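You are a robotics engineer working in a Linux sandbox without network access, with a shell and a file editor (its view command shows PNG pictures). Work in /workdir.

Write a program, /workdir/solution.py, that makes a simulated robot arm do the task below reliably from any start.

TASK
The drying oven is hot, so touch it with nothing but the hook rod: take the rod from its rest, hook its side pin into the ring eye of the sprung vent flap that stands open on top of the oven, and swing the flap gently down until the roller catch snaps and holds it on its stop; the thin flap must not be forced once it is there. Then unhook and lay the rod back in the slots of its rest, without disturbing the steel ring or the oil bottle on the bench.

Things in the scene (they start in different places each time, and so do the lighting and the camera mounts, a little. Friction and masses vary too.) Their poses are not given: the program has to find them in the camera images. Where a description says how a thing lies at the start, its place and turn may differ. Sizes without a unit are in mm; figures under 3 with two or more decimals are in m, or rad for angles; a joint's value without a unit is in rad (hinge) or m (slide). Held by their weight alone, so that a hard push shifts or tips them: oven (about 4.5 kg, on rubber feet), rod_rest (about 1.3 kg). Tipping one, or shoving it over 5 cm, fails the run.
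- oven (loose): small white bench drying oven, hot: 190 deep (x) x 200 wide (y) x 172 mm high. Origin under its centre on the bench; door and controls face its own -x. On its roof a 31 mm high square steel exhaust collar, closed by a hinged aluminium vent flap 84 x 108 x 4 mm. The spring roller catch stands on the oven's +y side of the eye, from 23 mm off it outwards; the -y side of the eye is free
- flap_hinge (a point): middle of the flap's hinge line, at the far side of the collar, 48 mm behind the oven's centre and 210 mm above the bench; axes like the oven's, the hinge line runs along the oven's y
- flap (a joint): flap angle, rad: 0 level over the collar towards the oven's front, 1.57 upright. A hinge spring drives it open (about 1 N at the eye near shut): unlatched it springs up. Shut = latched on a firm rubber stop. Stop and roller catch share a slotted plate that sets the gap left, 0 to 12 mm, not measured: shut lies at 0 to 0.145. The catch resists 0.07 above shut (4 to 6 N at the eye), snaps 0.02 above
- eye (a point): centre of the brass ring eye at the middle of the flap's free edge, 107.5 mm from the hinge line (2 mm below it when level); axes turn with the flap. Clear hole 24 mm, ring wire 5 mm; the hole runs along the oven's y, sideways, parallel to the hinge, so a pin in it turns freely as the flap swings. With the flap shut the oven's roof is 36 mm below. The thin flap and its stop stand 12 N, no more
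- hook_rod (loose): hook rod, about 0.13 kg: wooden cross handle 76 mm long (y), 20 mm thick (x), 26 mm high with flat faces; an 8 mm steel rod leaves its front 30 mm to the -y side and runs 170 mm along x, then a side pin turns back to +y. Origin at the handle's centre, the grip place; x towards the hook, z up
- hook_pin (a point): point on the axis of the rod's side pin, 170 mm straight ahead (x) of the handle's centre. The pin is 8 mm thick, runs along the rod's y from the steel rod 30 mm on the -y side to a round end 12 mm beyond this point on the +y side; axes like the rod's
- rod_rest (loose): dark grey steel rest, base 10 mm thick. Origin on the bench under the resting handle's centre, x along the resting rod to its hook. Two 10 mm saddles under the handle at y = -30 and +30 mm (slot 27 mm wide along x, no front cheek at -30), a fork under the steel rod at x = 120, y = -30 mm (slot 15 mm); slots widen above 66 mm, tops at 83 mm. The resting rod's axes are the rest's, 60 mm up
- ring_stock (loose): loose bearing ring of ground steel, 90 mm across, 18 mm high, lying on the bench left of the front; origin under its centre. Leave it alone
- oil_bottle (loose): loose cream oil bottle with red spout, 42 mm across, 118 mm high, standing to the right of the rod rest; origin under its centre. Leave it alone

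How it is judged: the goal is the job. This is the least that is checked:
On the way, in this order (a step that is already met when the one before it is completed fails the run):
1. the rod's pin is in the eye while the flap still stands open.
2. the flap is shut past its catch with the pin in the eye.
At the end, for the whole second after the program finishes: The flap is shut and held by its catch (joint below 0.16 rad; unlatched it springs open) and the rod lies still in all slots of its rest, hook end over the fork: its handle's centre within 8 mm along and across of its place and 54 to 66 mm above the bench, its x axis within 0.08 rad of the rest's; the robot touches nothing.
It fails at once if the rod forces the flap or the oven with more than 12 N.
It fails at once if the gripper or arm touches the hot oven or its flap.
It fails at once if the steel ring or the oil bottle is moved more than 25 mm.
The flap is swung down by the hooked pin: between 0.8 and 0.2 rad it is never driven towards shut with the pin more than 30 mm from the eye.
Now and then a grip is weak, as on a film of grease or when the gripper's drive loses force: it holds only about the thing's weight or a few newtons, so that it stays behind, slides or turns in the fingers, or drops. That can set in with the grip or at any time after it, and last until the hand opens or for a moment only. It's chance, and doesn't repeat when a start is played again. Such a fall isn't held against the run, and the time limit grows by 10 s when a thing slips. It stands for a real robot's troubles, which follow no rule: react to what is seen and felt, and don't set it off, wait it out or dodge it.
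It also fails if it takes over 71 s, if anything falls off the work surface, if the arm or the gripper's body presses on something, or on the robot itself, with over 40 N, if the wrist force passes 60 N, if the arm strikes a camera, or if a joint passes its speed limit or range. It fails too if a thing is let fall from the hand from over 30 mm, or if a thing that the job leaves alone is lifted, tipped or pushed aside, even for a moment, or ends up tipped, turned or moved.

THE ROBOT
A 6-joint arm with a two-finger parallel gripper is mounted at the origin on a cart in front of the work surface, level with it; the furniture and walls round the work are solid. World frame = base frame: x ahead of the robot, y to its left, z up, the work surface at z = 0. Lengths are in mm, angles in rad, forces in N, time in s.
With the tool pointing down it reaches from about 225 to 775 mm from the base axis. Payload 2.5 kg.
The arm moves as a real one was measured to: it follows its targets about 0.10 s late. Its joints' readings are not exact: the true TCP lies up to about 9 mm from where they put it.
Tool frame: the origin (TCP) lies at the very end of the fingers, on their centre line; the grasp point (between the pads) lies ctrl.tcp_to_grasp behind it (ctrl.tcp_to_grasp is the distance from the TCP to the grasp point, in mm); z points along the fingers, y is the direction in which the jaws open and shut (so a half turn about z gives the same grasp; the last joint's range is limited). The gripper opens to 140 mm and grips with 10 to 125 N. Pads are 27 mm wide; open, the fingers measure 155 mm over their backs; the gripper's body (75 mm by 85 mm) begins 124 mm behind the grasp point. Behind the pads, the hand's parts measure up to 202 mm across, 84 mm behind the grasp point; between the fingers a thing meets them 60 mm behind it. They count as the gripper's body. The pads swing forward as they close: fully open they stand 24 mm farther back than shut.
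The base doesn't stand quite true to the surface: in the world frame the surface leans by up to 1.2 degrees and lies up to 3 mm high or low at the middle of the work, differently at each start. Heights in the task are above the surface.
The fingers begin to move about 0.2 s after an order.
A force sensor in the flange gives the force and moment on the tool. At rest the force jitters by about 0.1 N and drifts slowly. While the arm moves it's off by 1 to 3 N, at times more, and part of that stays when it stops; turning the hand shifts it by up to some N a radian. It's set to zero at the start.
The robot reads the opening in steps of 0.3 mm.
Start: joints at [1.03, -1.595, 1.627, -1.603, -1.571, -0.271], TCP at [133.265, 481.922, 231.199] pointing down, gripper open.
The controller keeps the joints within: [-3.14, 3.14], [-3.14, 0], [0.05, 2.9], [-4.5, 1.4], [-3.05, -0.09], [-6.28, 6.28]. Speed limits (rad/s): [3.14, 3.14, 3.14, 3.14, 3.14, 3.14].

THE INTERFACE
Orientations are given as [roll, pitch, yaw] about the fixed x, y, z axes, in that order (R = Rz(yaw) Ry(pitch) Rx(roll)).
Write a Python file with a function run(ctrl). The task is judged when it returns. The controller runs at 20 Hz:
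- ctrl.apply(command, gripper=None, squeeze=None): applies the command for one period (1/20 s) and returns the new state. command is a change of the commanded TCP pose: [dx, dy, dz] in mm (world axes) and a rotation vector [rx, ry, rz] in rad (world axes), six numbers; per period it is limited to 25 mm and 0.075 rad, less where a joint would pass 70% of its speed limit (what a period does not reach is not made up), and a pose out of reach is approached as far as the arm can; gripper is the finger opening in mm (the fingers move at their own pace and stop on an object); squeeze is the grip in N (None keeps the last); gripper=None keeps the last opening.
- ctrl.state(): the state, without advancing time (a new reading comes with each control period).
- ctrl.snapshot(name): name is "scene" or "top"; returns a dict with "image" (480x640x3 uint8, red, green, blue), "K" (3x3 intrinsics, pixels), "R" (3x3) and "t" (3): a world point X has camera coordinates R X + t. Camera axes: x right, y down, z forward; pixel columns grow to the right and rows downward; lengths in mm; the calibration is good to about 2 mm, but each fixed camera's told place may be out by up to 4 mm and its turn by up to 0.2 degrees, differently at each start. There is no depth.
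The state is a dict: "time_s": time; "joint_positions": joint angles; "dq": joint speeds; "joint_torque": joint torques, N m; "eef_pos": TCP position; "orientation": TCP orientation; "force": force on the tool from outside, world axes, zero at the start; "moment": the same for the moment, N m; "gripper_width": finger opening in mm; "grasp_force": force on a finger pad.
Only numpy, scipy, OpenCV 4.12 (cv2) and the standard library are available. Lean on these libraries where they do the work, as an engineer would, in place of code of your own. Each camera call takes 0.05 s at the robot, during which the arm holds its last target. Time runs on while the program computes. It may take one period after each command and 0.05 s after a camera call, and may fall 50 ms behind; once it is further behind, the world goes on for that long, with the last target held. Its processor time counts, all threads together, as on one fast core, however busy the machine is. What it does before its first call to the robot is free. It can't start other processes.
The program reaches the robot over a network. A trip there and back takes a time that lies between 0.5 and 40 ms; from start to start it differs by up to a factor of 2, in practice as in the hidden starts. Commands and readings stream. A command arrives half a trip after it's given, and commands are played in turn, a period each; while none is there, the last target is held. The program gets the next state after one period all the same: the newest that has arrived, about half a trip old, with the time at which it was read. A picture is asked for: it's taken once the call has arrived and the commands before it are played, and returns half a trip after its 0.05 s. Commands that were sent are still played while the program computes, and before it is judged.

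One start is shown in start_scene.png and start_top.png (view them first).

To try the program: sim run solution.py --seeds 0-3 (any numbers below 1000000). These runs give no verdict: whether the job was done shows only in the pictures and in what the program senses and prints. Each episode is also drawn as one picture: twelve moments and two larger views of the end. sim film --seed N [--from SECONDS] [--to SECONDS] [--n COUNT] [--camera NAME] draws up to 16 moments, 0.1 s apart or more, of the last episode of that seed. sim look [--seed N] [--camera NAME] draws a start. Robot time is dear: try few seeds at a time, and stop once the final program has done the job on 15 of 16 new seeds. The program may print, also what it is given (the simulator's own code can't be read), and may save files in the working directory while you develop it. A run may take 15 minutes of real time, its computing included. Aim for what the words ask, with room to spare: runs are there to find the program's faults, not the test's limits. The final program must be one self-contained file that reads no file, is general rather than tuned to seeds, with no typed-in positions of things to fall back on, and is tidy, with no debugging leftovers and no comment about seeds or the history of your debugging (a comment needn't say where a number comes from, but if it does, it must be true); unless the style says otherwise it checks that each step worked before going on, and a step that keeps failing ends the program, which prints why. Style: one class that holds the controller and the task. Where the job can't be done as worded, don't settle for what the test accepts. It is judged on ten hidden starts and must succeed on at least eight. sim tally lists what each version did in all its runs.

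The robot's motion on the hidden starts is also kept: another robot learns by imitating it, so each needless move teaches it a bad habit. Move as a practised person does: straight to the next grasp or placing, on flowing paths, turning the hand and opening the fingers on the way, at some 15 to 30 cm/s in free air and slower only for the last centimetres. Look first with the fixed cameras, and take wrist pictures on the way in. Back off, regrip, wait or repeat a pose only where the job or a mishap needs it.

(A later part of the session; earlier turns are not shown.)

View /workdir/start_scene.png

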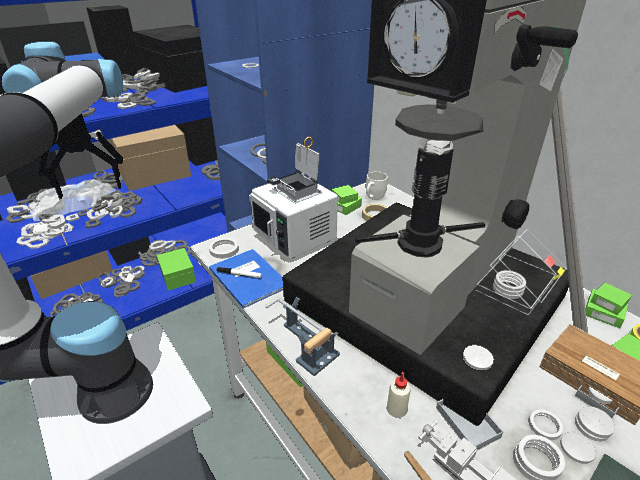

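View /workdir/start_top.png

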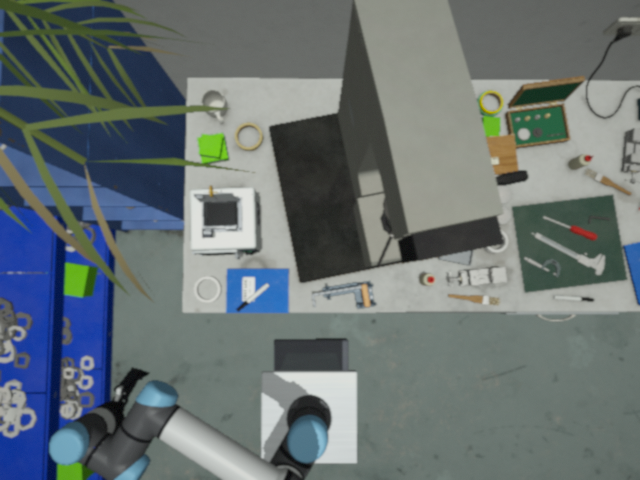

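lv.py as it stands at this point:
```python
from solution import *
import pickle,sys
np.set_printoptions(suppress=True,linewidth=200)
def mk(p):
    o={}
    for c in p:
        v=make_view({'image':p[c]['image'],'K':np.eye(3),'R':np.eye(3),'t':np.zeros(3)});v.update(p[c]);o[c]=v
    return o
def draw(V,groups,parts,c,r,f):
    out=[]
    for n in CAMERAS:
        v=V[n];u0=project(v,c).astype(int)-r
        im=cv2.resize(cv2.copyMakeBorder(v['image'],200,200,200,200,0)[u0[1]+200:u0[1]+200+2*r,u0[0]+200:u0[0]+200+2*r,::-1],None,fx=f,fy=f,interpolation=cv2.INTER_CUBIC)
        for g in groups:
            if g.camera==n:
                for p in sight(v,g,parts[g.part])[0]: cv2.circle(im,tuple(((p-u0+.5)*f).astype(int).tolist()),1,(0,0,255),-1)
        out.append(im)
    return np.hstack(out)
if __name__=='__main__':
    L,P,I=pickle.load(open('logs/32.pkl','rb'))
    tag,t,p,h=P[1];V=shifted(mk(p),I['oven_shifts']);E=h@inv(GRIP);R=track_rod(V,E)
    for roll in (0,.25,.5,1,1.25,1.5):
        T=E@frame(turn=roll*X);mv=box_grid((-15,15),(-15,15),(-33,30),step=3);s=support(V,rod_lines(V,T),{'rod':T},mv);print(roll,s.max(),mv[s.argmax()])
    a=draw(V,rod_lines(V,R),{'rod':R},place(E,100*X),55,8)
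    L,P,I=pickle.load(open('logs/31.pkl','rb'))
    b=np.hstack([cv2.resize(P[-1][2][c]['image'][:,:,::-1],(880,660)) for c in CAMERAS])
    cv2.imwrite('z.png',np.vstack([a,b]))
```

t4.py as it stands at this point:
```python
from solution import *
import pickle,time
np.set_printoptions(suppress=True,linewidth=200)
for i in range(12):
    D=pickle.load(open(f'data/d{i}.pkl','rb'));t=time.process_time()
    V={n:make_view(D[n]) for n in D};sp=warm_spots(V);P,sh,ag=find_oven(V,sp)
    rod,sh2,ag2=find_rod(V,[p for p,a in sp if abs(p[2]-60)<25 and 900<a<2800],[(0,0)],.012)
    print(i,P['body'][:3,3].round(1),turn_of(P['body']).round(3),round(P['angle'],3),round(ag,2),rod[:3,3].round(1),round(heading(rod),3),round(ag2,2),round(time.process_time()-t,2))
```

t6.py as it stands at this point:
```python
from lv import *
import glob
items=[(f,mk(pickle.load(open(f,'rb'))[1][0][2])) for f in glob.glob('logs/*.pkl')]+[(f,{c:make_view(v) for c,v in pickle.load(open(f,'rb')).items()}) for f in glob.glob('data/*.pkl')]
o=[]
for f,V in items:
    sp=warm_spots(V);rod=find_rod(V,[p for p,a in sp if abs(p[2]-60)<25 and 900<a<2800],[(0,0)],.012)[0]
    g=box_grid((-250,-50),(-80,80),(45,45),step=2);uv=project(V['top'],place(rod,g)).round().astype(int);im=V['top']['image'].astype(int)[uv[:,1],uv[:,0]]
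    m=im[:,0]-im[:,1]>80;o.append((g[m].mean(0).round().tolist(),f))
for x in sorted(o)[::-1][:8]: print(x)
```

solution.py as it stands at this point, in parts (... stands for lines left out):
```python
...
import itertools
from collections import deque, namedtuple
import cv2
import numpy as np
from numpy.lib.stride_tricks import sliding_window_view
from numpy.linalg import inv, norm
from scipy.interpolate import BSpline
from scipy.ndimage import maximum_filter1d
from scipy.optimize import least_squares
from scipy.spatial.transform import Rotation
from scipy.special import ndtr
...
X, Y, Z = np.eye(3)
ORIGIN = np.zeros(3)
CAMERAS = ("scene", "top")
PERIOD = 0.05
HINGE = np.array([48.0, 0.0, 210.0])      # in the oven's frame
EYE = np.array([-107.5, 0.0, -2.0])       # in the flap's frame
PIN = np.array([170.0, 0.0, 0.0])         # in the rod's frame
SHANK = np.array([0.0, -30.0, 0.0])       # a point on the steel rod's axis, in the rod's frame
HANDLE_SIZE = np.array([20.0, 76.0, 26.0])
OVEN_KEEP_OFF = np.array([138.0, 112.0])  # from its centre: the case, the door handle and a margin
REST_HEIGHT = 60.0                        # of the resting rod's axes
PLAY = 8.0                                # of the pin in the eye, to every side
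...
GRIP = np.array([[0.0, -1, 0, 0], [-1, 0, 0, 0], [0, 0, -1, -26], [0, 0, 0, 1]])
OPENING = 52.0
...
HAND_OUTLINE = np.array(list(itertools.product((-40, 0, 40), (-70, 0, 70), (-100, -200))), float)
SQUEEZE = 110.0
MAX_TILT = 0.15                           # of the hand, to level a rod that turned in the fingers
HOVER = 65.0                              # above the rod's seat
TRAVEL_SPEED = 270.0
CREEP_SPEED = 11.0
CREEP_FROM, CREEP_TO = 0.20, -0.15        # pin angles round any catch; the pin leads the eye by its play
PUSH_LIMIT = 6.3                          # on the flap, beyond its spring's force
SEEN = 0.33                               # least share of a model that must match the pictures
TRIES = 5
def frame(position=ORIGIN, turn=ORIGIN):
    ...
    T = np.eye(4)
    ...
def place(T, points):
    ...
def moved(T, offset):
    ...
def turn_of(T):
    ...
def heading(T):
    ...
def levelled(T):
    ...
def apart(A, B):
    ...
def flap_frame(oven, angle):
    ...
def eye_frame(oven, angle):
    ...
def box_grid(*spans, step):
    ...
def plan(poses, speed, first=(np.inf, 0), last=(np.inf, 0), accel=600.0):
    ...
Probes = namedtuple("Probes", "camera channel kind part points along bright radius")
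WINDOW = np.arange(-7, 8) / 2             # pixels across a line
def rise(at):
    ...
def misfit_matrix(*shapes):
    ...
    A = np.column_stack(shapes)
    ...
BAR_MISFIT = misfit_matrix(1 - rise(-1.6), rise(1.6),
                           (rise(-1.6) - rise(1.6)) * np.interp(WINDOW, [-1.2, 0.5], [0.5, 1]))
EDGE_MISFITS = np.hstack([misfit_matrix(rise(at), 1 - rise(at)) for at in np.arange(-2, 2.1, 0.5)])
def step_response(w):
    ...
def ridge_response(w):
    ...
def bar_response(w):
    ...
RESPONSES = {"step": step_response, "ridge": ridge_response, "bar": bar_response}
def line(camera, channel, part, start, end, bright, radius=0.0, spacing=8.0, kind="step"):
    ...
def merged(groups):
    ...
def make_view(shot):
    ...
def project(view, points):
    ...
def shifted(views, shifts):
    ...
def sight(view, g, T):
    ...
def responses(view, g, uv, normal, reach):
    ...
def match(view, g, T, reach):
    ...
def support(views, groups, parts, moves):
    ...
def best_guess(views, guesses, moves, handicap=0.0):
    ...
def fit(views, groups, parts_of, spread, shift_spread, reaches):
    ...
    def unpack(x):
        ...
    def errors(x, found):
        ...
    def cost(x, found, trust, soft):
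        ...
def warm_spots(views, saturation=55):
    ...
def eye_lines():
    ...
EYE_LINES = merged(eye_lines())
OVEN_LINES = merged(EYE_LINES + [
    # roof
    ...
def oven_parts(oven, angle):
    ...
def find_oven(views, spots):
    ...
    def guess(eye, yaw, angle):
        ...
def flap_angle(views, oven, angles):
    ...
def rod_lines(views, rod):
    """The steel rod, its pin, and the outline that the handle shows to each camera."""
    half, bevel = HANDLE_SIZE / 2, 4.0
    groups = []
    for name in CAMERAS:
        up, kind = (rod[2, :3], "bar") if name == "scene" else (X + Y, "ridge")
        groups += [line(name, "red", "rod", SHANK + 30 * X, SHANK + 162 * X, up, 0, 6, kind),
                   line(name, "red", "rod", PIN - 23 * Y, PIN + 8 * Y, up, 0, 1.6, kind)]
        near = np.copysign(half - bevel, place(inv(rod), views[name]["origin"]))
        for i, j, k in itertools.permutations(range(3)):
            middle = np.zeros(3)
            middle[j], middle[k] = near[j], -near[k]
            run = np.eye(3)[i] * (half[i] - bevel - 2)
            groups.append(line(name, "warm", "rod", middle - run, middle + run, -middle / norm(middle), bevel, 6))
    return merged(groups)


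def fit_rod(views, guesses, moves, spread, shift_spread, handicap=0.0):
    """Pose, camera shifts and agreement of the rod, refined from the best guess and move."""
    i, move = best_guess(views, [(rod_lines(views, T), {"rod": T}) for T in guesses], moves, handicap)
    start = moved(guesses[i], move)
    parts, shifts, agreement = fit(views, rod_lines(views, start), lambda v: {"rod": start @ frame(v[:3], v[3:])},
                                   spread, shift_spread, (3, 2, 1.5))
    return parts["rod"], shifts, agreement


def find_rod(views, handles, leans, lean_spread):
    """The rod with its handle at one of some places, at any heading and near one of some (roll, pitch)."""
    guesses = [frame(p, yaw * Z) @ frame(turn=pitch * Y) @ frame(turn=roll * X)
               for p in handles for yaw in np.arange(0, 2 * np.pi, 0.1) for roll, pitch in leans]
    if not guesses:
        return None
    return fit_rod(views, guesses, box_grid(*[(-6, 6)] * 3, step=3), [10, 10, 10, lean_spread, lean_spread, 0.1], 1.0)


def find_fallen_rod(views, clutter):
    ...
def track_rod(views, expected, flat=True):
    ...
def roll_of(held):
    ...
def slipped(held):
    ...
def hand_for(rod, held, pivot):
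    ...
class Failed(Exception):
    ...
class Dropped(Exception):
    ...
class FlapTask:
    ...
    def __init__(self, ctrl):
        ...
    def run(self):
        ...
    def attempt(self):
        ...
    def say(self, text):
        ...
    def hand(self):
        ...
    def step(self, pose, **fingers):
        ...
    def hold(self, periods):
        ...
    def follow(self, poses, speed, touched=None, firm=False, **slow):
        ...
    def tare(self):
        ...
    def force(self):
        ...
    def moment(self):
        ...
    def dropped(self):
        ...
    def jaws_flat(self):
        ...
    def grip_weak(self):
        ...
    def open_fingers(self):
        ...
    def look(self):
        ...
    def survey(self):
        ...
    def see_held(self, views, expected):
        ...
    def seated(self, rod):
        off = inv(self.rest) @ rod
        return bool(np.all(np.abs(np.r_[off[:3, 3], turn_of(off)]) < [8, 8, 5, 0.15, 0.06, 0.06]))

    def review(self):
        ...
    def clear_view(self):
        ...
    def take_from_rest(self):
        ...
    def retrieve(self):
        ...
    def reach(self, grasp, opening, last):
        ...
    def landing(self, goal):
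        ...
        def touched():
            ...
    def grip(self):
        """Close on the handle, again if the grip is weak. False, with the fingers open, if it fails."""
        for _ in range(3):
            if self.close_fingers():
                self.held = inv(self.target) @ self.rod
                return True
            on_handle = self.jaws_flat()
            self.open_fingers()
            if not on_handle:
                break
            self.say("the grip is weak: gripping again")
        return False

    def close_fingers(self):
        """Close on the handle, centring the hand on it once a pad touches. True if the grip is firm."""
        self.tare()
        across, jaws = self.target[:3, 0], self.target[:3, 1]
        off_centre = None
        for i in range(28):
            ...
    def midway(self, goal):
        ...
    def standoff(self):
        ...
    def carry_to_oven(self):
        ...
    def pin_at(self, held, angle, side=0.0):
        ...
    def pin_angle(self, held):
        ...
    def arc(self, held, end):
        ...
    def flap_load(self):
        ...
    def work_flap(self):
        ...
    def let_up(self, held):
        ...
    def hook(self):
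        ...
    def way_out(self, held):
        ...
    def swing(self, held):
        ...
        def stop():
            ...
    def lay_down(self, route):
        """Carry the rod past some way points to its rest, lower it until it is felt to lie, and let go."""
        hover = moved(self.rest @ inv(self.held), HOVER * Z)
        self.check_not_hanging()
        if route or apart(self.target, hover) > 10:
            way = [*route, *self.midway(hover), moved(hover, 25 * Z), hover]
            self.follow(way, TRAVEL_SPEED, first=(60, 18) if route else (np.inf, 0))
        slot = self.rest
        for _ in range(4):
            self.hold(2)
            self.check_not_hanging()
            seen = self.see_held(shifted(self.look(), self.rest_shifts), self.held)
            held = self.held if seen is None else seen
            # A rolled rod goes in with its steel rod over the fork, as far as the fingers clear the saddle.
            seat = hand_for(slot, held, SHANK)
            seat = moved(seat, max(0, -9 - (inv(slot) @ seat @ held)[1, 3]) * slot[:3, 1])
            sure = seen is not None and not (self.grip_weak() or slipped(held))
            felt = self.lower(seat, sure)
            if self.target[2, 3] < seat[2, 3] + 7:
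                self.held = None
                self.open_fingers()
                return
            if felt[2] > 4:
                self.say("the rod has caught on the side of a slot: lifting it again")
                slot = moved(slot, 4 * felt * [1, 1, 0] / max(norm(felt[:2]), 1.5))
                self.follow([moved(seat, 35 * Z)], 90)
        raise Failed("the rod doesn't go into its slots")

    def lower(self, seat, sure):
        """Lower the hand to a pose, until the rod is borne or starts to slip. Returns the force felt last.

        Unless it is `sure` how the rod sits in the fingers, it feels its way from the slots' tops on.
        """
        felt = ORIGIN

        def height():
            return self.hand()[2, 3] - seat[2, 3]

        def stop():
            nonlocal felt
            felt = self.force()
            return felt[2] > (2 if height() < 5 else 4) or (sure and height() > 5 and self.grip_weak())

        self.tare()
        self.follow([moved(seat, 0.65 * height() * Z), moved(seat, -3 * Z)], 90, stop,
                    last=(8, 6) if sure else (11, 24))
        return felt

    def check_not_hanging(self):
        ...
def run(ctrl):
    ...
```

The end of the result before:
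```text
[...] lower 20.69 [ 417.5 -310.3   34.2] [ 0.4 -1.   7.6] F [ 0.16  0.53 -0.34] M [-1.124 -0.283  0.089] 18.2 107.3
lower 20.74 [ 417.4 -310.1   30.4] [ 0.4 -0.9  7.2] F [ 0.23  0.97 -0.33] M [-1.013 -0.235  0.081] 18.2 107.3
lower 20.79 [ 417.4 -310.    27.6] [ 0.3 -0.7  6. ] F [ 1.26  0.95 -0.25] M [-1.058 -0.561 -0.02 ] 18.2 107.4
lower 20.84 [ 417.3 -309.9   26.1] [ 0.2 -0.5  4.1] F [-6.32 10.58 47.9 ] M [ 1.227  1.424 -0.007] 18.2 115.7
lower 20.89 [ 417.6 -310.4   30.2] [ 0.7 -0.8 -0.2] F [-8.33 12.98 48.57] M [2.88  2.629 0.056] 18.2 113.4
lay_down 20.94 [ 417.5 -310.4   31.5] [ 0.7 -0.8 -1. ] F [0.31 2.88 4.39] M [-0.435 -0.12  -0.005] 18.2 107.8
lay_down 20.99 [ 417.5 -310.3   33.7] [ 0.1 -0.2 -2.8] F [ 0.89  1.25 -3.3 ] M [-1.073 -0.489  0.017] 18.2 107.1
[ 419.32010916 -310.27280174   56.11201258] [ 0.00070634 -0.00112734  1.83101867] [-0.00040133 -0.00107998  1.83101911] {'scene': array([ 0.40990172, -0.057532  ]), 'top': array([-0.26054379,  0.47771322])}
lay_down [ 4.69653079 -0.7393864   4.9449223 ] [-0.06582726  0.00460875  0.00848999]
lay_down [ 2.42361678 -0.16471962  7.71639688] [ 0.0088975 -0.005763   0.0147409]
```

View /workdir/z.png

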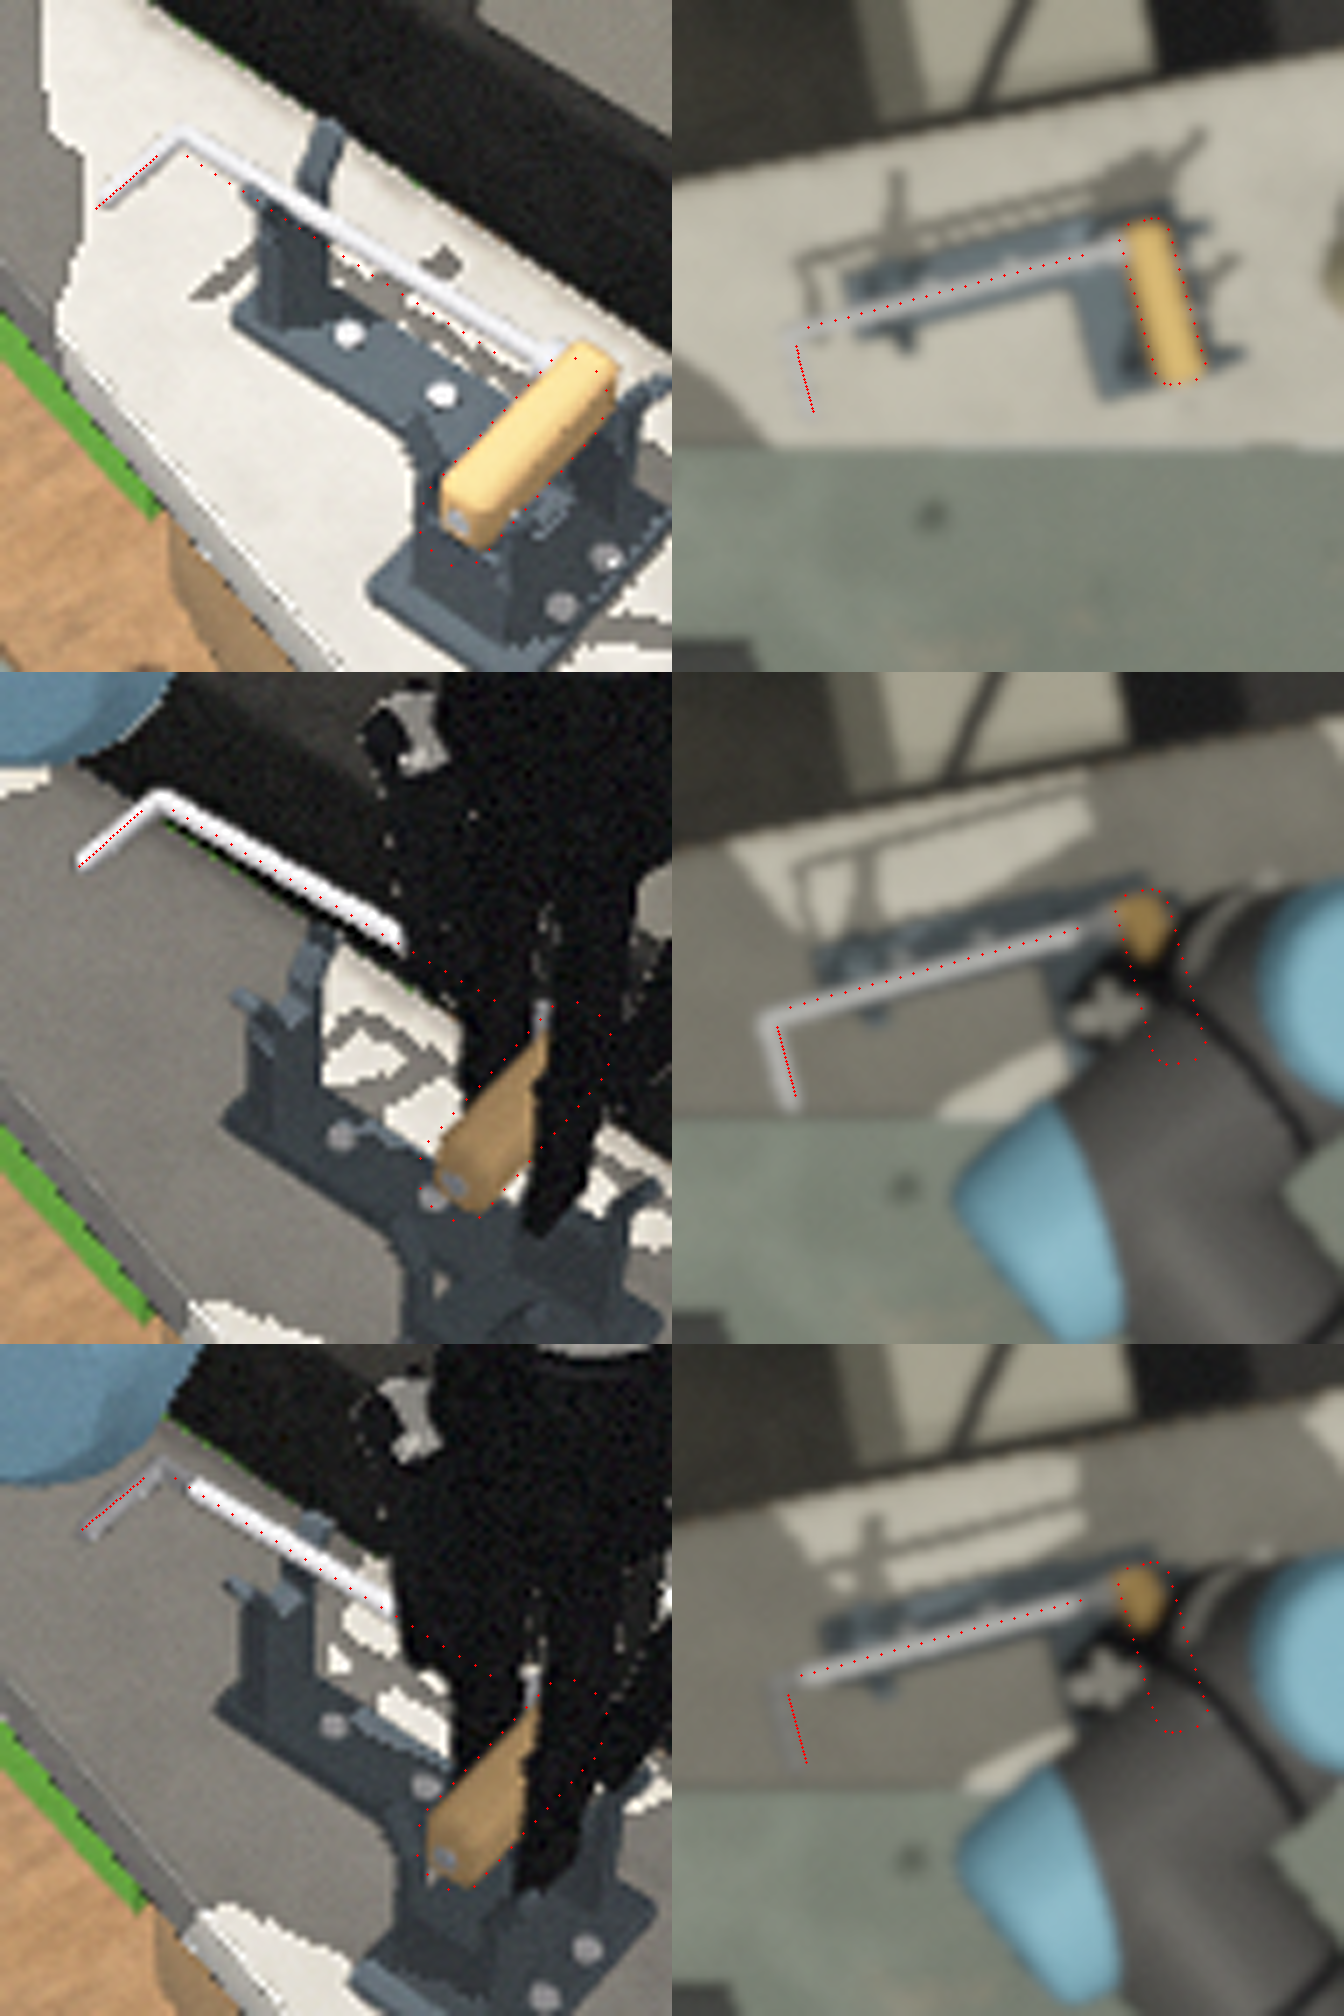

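```bash
cd /workdir; cp solution.py old.py; python3 - <<'E'
s=open('solution.py').read()
def rep(a,b):
    global s
    assert s.count(a)==1,a
    s=s.replace(a,b)
def block(a,b,new):
    global s
    i=s.index(a);j=s.index(b,i);s=s[:i]+new+s[j:]
rep('''            groups.append(line(name, "warm", "rod", middle - run, middle + run, -middle / norm(middle), bevel, 6))''',
'''            groups.append(line(name, "warm", "rod", middle - run, middle + run, -middle / norm(middle), bevel,
                               norm(run) / 5))''')
rep('''    return fit_rod(views, guesses, box_grid(*[(-6, 6)] * 3, step=3), [10, 10, 10, lean_spread, lean_spread, 0.1], 1.0)''',
'''    moves = box_grid(*[(-6, 6)] * 3, step=3)
    return fit_rod(views, guesses, moves, [10, 10, 10, lean_spread, lean_spread, 0.1], 1.0, 0.004 * norm(moves, axis=1))''')
rep('spread, shift_spread, (3, 2, 1.5))\n    return parts["rod"]','spread, shift_spread, (2, 2, 1.5))\n    return parts["rod"]')
open('solution.py','w').write(s)
E
cat > t10.py <<'E'
from lv import *
import glob,old,solution
fs=sorted(glob.glob('logs/*.pkl'))
for f in fs:
    L,P,I=pickle.load(open(f,'rb'));out=[f[5:-4].rjust(4)]
    for m in (old,solution):
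        V=mk(P[0][2]);sp=m.warm_spots(V);hs=[p for p,a in sp if abs(p[2]-60)<25 and 900<a<2800];r,sh,ag=m.find_rod(V,hs,[(0,0)],.012)
        g=[l[1] for l in L if l[0]=='close_fingers'][-1];held=inv(g)@r
        o='| %s %.2f'%((r[:3,3]-min(hs,key=lambda p:norm(p-r[:3,3]))).round(1),ag)
        for tags,E in((('lay_down',),None),(('review',),r)):
            ps=[p for p in P if p[0] in tags]
            if not ps: continue
            tag,t,p,h=ps[-1];e=h@held if E is None else E
            W=shifted(mk(p),sh);T=m.track_rod(W,e)
            o+=' %s'%(None if T is None else (inv(e)@T)[:3,3].round(1))
        out.append(o.ljust(66))
    print(*out)
E
python3 t10.py
```

```text
   1 | [ 2.9  0.3 -3.7] 0.68 [4.2 0.7 0.6]                              | [ 3.1  0.2 -3.4] 0.78 [4.  0.3 0.2]                             
 100 | [ 0.9  0.8 -3.8] 0.79 [-0.5 -0.5 -1.1] [ 1.   0.6 -0.8]          | [ 1.5  1.4 -4.9] 0.85 [-1.1 -0.7 -0.7] [ 0.9  0.6 -0.7]         
 101 | [ 1.5  1.9 -4.6] 0.77 [ 3.4  0.5 -5.2] [ 1.3 -0.1  0.1]          | [ 2.   2.6 -5.8] 0.83 [ 3.2  0.2 -5.1] [ 1.3  0.2 -0.2]         
 102 | [ 0.1  0.4 -1.6] 0.81 [ 3.6 -0.  -3.5] [ 0.7  0.3 -0.9]          | [-0.2  0.1 -0.8] 0.86 [ 3.  -0.4 -3.5] [ 0.7  0.4 -1.1]         
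 103 | [ 1.  -0.5 -0.4] 0.80 [3.9 0.1 0.4] [ 0.9  0.1 -0.6]             | [ 1.3 -0.8 -0. ] 0.85 [ 3.7 -0.1  0.6] [ 0.8  0.2 -1. ]         
  20 | [ 0.5  0.8 -3.4] 0.67 [-0.6  1.1  0.5]                           | [ 0.9  1.3 -3.6] 0.77 [-1.3  1.   0.3]                          
 203 | [-0.5  0.4 -7.9] 0.59 [0.5 0.2 8.2]                              | [ 3.6  0.7 -3.9] 0.74 [2.7 1.4 1.2]                             
  21 | [ 0.7  1.2 -4.4] 0.77 [6.4 1.  0.9]                              | [ 1.1  1.1 -3.9] 0.84 [6.4 0.8 0.5]                             
  22 | [ 1.2  2.  -4.2] 0.77 [4.5 0.3 0.6]                              | [ 1.6  2.2 -4.4] 0.84 [4.4 0.  0.3]                             
  23 | [ 1.7  1.9 -3.7] 0.76 [ 5.2 -0.  -0.7]                           | [ 2.1  2.2 -4.3] 0.83 [ 5.2 -0.2 -0.6]                          
  24 | [ 2.9  0.6 -2.4] 0.82 [5.7 0.5 0.8]                              | [ 3.2  0.6 -2.8] 0.87 [5.6 0.4 0.8]                             
  25 | [ 2.   1.  -2.8] 0.81 [ 2.6 -0.2  0.3]                           | [ 1.4  0.3 -0.7] 0.87 [ 2.4 -0.3 -0.4]                          
  26 | [ 0.9  1.4 -3.5] 0.73 [5.5 0.4 0.7]                              | [ 1.7  1.7 -4.1] 0.80 [4.8 0.8 1.4]                             
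  27 | [ 1.   2.1 -3.1] 0.68 [ 4.7  0.7 -1.6]                           | [ 1.6  2.5 -4.5] 0.77 [ 4.6  0.6 -1.9]                          
   3 | [ 1.   2.1 -3.4] 0.74                                            | [ 1.9  2.9 -5.3] 0.82                                           
  30 | [ 2.2  0.9 -4.2] 0.65 None                                       | [ 2.7  1.3 -4.1] 0.75 None                                      
  31 | [ 1.2  1.2 -2.3] 0.76 None                                       | [ 1.3  1.2 -2.9] 0.83 None                                      
  32 | [ 1.   0.3 -2.9] 0.75 [3.5 0.2 0.1] [0.5 0.4 0.3]                | [ 1.4  0.5 -3. ] 0.82 [2.2 0.8 0.9] [0.2 0.8 0.1]               
  33 | [ 2.3  0.9 -3.5] 0.65 [ 2.9 -0.2  0.1] [ 0.8 -0.1  0.9]          | [ 3.1  1.7 -5. ] 0.75 [ 2.4 -0.2  0.6] [ 0.6 -0.1  0.2]         
  34 | [ 1.1  1.5 -3.6] 0.78 [5.4 3.7 0.5] [ 2.1 -0.2 -0.4]             | [ 1.9  2.  -4.5] 0.85 [5.7 4.2 0.6] [ 2.   0.1 -0.5]            
  35 | [ 0.8 -0.5 -0.5] 0.76 [ 2.3  0.2 -0.6] [ 0.6  0.4 -0.5]          | [ 1.5 -0.5 -1.2] 0.82 [ 2.1  0.4 -0.3] [ 0.5  0.7 -0.4]         
  36 | [ 2.1  0.7 -3.8] 0.78 [-0.1  0.4 -0. ] [ 1.1  0.2 -0.9]          | [ 2.9  1.2 -4.2] 0.83 [-0.   0.1  0.1] [ 0.7  0.3 -0.2]         
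  37 | [ 1.2  1.9 -4.5] 0.79 [-2.   0.3  1.3] [1.3 0.  0.4]             | [ 1.9  2.4 -5.6] 0.85 [-2.5  0.3  1.6] [0.9 0.2 0.5]            
  38 | [ 1.9  1.1 -2.8] 0.80                                            | [ 2.   1.1 -2.7] 0.86                                           
  39 | [ 1.1  0.5 -2.8] 0.69 [ 0.2  5.5 -6.2] [1.  0.2 0.4]             | [ 2.2  1.2 -4.8] 0.78 [-0.4  5.8 -4.6] [0.9 0.7 0.7]
```

```bash
cd /workdir; python3 - <<'E'
s=open('solution.py').read()
def rep(a,b):
    global s
    assert s.count(a)==1,a
    s=s.replace(a,b)
rep('''        hover = moved(self.rest @ inv(self.held), HOVER * Z)
''','''        as_gripped = self.rest @ inv(self.held)
        hover = moved(as_gripped, HOVER * Z)
''')
rep('''            felt = self.lower(seat, sure)
''','''            # It is borne at the height that the pictures give, at the one it was gripped at, or in between.
            gap = as_gripped[2, 3] - seat[2, 3]
            seat = moved(seat, max(gap, 0) * Z)
            felt = self.lower(seat, abs(gap) + 3, sure)
''')
rep('def lower(self, seat, sure):','def lower(self, seat, beyond, sure):')
rep('"""Lower the hand to a pose, until the rod is borne or starts to slip. Returns the force felt last.','"""Lower the hand to a pose and `beyond`, until the rod is borne or slips. Returns the force felt last.')
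rep('''moved(seat, -3 * Z)], 90, stop,
                    last=(8, 6) if sure else (11, 24))''','''moved(seat, -beyond * Z)], 90, stop,
                    last=(8, beyond + 3) if sure else (11, beyond + 21))''')
rep('< [8, 8, 5, 0.15, 0.06, 0.06]','< [8, 8, 6, 0.15, 0.06, 0.06]')
open('solution.py','w').write(s)
E
awk 'length>120{print FNR}' solution.py; python3 t4.py | awk '{print $1,$(NF-1)}' | xargs; sim run solution.py --seeds 203-203; sim run solution.py --seeds 300-307
```

```text
0 0.81 1 0.78 2 0.85 3 0.82 4 0.82 5 0.84 6 0.77 7 0.8 8 0.79 9 0.87 10 0.68 11 0.84
seed 203: ran (22.46 s, 0.56 s of it while the program computed)
  peaks (forces smoothed over 0.04 s; joint_speed as a share of its limit): {'wrist_N': 9.59, 'joint_speed': 0.48}
  printed:
     21.1 s  done: the flap is shut and the rod lies in its rest
seed 203 drawn, picture: /workdir/pics/film_58_203.png
1 run
seed 300: ran (21.45 s, 0.62 s of it while the program computed)
  peaks (forces smoothed over 0.04 s; joint_speed as a share of its limit): {'wrist_N': 7.86, 'joint_speed': 0.49}
  printed:
     20.1 s  done: the flap is shut and the rod lies in its rest
seed 301: ran (22.36 s, 0.62 s of it while the program computed)
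  peaks (forces smoothed over 0.04 s; joint_speed as a share of its limit): {'wrist_N': 6.73, 'joint_speed': 0.49}
  printed:
     21.0 s  done: the flap is shut and the rod lies in its rest
seed 302: ran (22.09 s, 0.6 s of it while the program computed)
  peaks (forces smoothed over 0.04 s; joint_speed as a share of its limit): {'wrist_N': 11.26, 'joint_speed': 0.47}
  printed:
     20.7 s  done: the flap is shut and the rod lies in its rest
seed 303: ran (22.93 s, 0.59 s of it while the program computed)
  peaks (forces smoothed over 0.04 s; joint_speed as a share of its limit): {'wrist_N': 7.14, 'joint_speed': 0.48}
  printed:
     21.6 s  done: the flap is shut and the rod lies in its rest
seed 304: ran (21.72 s, 0.58 s of it while the program computed)
  peaks (forces smoothed over 0.04 s; joint_speed as a share of its limit): {'wrist_N': 6.24, 'joint_speed': 0.49}
  printed:
     20.3 s  done: the flap is shut and the rod lies in its rest
seed 305: ran (22.29 s, 0.6 s of it while the program computed)
  peaks (forces smoothed over 0.04 s; joint_speed as a share of its limit): {'wrist_N': 6.81, 'joint_speed': 0.48}
  printed:
     20.9 s  done: the flap is shut and the rod lies in its rest
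seed 306: ran (22.18 s, 0.7 s of it while the program computed)
  peaks (forces smoothed over 0.04 s; joint_speed as a share of its limit): {'wrist_N': 6.52, 'joint_speed': 0.48}
  printed:
     20.8 s  done: the flap is shut and the rod lies in its rest
seed 307: ran (22.46 s, 0.62 s of it while the program computed)
  peaks (forces smoothed over 0.04 s; joint_speed as a share of its limit): {'wrist_N': 6.64, 'joint_speed': 0.48}
  printed:
     21.1 s  done: the flap is shut and the rod lies in its rest
seed 300 drawn, picture: /workdir/pics/film_66_300.png
seed 301 drawn, picture: /workdir/pics/film_66_301.png
seed 302 drawn, picture: /workdir/pics/film_66_302.png
seed 303 drawn, picture: /workdir/pics/film_66_303.png
seed 304 drawn, picture: /workdir/pics/film_66_304.png
seed 305 drawn, picture: /workdir/pics/film_66_305.png
seed 306 drawn, picture: /workdir/pics/film_66_306.png
seed 307 drawn, picture: /workdir/pics/film_66_307.png
8 run
```

```bash
cd /workdir; sim run solution.py --seeds 308-315 | grep -v drawn; sim tally | tail -4
python3 - <<'E'
import cv2,glob,numpy as np
t=[]
for s in range(300,316):
    im=cv2.imread(glob.glob(f'pics/film_*_{s}.png')[0])
    a=cv2.resize(im[815:915,170:270],(240,240),interpolation=cv2.INTER_CUBIC);b=cv2.resize(im[945:1075,850:1000],(240,240),interpolation=cv2.INTER_CUBIC)
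    x=np.hstack([a,b]);cv2.putText(x,str(s),(4,18),0,.6,(0,0,255),2);t.append(x)
cv2.imwrite('z.png',np.vstack([np.hstack(t[i:i+4]) for i in range(0,16,4)]))
E
```

View /workdir/z.png

```text
seed 308: ran (30.92 s, 0.76 s of it while the program computed)
  peaks (forces smoothed over 0.04 s; joint_speed as a share of its limit): {'wrist_N': 8.23, 'joint_speed': 0.48}
  printed:
      7.9 s  the grip has gone weak: back to the rest to grip again
     10.8 s  the rod has slipped out of the fingers
     29.5 s  done: the flap is shut and the rod lies in its rest
seed 309: ran (22.03 s, 0.6 s of it while the program computed)
  peaks (forces smoothed over 0.04 s; joint_speed as a share of its limit): {'wrist_N': 7.1, 'joint_speed': 0.48}
  printed:
     20.6 s  done: the flap is shut and the rod lies in its rest
seed 310: ran (21.7 s, 0.61 s of it while the program computed)
  peaks (forces smoothed over 0.04 s; joint_speed as a share of its limit): {'wrist_N': 7.8, 'joint_speed': 0.48}
  printed:
     20.3 s  done: the flap is shut and the rod lies in its rest
seed 311: ran (21.36 s, 0.57 s of it while the program computed)
  peaks (forces smoothed over 0.04 s; joint_speed as a share of its limit): {'wrist_N': 9.18, 'joint_speed': 0.47}
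  printed:
     20.0 s  done: the flap is shut and the rod lies in its rest
seed 312: ran (23.47 s, 0.62 s of it while the program computed)
  peaks (forces smoothed over 0.04 s; joint_speed as a share of its limit): {'wrist_N': 10.29, 'joint_speed': 0.49}
  printed:
     22.1 s  done: the flap is shut and the rod lies in its rest
seed 313: ran (22.99 s, 0.65 s of it while the program computed)
  peaks (forces smoothed over 0.04 s; joint_speed as a share of its limit): {'wrist_N': 10.32, 'joint_speed': 0.49}
  printed:
     21.6 s  done: the flap is shut and the rod lies in its rest
seed 314: ran (22.42 s, 0.63 s of it while the program computed)
  peaks (forces smoothed over 0.04 s; joint_speed as a share of its limit): {'wrist_N': 10.62, 'joint_speed': 0.49}
  printed:
     21.0 s  done: the flap is shut and the rod lies in its rest
seed 315: ran (22.17 s, 0.57 s of it while the program computed)
  peaks (forces smoothed over 0.04 s; joint_speed as a share of its limit): {'wrist_N': 6.06, 'joint_speed': 0.48}
  printed:
     20.8 s  done: the flap is shut and the rod lies in its rest
8 run
version 23, dev.py: 4 runs, on seeds 100-103; peak wrist force 10 N, highest fall 1 mm, largest shift of a thing to be left alone 0 mm
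version 24, solution.py: 8 runs, on seeds 200-207; peak wrist force 48 N, highest fall 0 mm, largest shift of a thing to be left alone 0 mm
version 25, dev.py: 1 runs, on seeds 203; peak wrist force 53 N, highest fall 0 mm, largest shift of a thing to be left alone 0 mm
version 26, solution.py as it stands: 17 runs, on seeds 203,300-315; peak wrist force 11 N, highest fall 4 mm, largest shift of a thing to be left alone 0 mm
```

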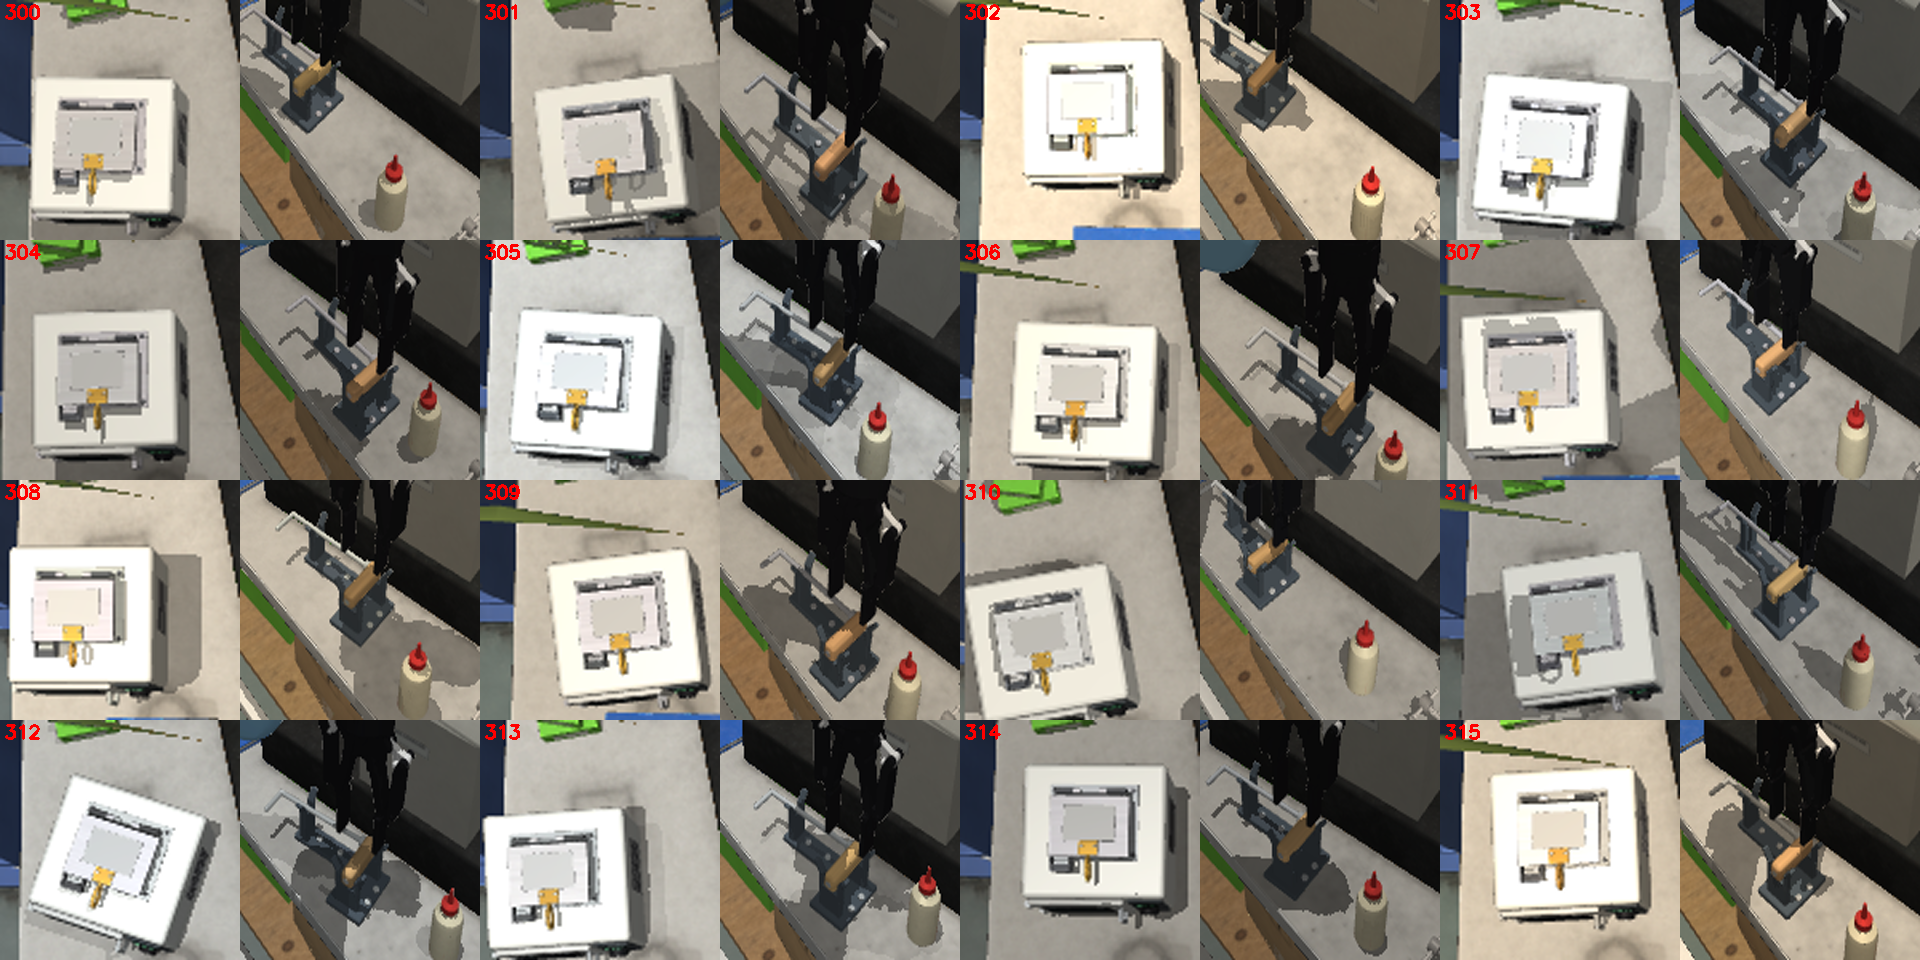

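```bash
cd /workdir; python3 - <<'E'
import ast,re
s=open('solution.py').read();t=ast.parse(s)
names=[n.name for n in ast.walk(t) if isinstance(n,(ast.FunctionDef,ast.ClassDef))]+[x.id for n in t.body if isinstance(n,ast.Assign) for g in n.targets for x in ast.walk(g) if isinstance(x,ast.Name)]+[a.asname or a.name for n in t.body if isinstance(n,(ast.Import,ast.ImportFrom)) for a in n.names]
print('unused:',[n for n in names if len(re.findall(r'\b'+n+r'\b',s))<2], len(s.splitlines()),'lines')
E
grep -niE 'seed|pickle|open\(|debug' solution.py; sed -n 1,55p solution.py
```

```text
unused: ['__init__'] 905 lines
"""Shut the hot oven's vent flap with the hook rod, then lay the rod back in its rest.

The oven and the rod are found by fitting line models to both fixed cameras. The held rod is
measured in the same pictures as the thing it must meet, so that the errors of the cameras and
of the arm cancel. Contacts and the snap of the catch are felt at the wrist.

Lengths are in mm, angles in rad, forces in N, moments in N m. Poses are 4x4 transforms.
"""
import itertools
from collections import deque, namedtuple

import cv2
import numpy as np
from numpy.lib.stride_tricks import sliding_window_view
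from numpy.linalg import inv, norm
from scipy.interpolate import BSpline
from scipy.ndimage import maximum_filter1d
from scipy.optimize import least_squares
from scipy.spatial.transform import Rotation
from scipy.special import ndtr

cv2.setNumThreads(1)

X, Y, Z = np.eye(3)
ORIGIN = np.zeros(3)
CAMERAS = ("scene", "top")
PERIOD = 0.05

HINGE = np.array([48.0, 0.0, 210.0])      # in the oven's frame
EYE = np.array([-107.5, 0.0, -2.0])       # in the flap's frame
PIN = np.array([170.0, 0.0, 0.0])         # in the rod's frame
SHANK = np.array([0.0, -30.0, 0.0])       # a point on the steel rod's axis, in the rod's frame
HANDLE_SIZE = np.array([20.0, 76.0, 26.0])
OVEN_KEEP_OFF = np.array([138.0, 112.0])  # from its centre: the case, the door handle and a margin
REST_HEIGHT = 60.0                        # of the resting rod's axes
PLAY = 8.0                                # of the pin in the eye, to every side

# The hand in the rod's frame: fingers down, jaws on the handle's flat faces, tips well past it.
GRIP = np.array([[0.0, -1, 0, 0], [-1, 0, 0, 0], [0, 0, -1, -26], [0, 0, 0, 1]])
OPENING = 52.0
# Points round the half-open hand's widest parts, in its own frame.
HAND_OUTLINE = np.array(list(itertools.product((-40, 0, 40), (-70, 0, 70), (-100, -200))), float)
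SQUEEZE = 110.0
MAX_TILT = 0.15                           # of the hand, to level a rod that turned in the fingers
HOVER = 65.0                              # above the rod's seat
TRAVEL_SPEED = 270.0
CREEP_SPEED = 11.0
CREEP_FROM, CREEP_TO = 0.20, -0.15        # pin angles round any catch; the pin leads the eye by its play
PUSH_LIMIT = 6.3                          # on the flap, beyond its spring's force
SEEN = 0.33                               # least share of a model that must match the pictures
TRIES = 5


# ---------------------------------------------------------------- geometry
```

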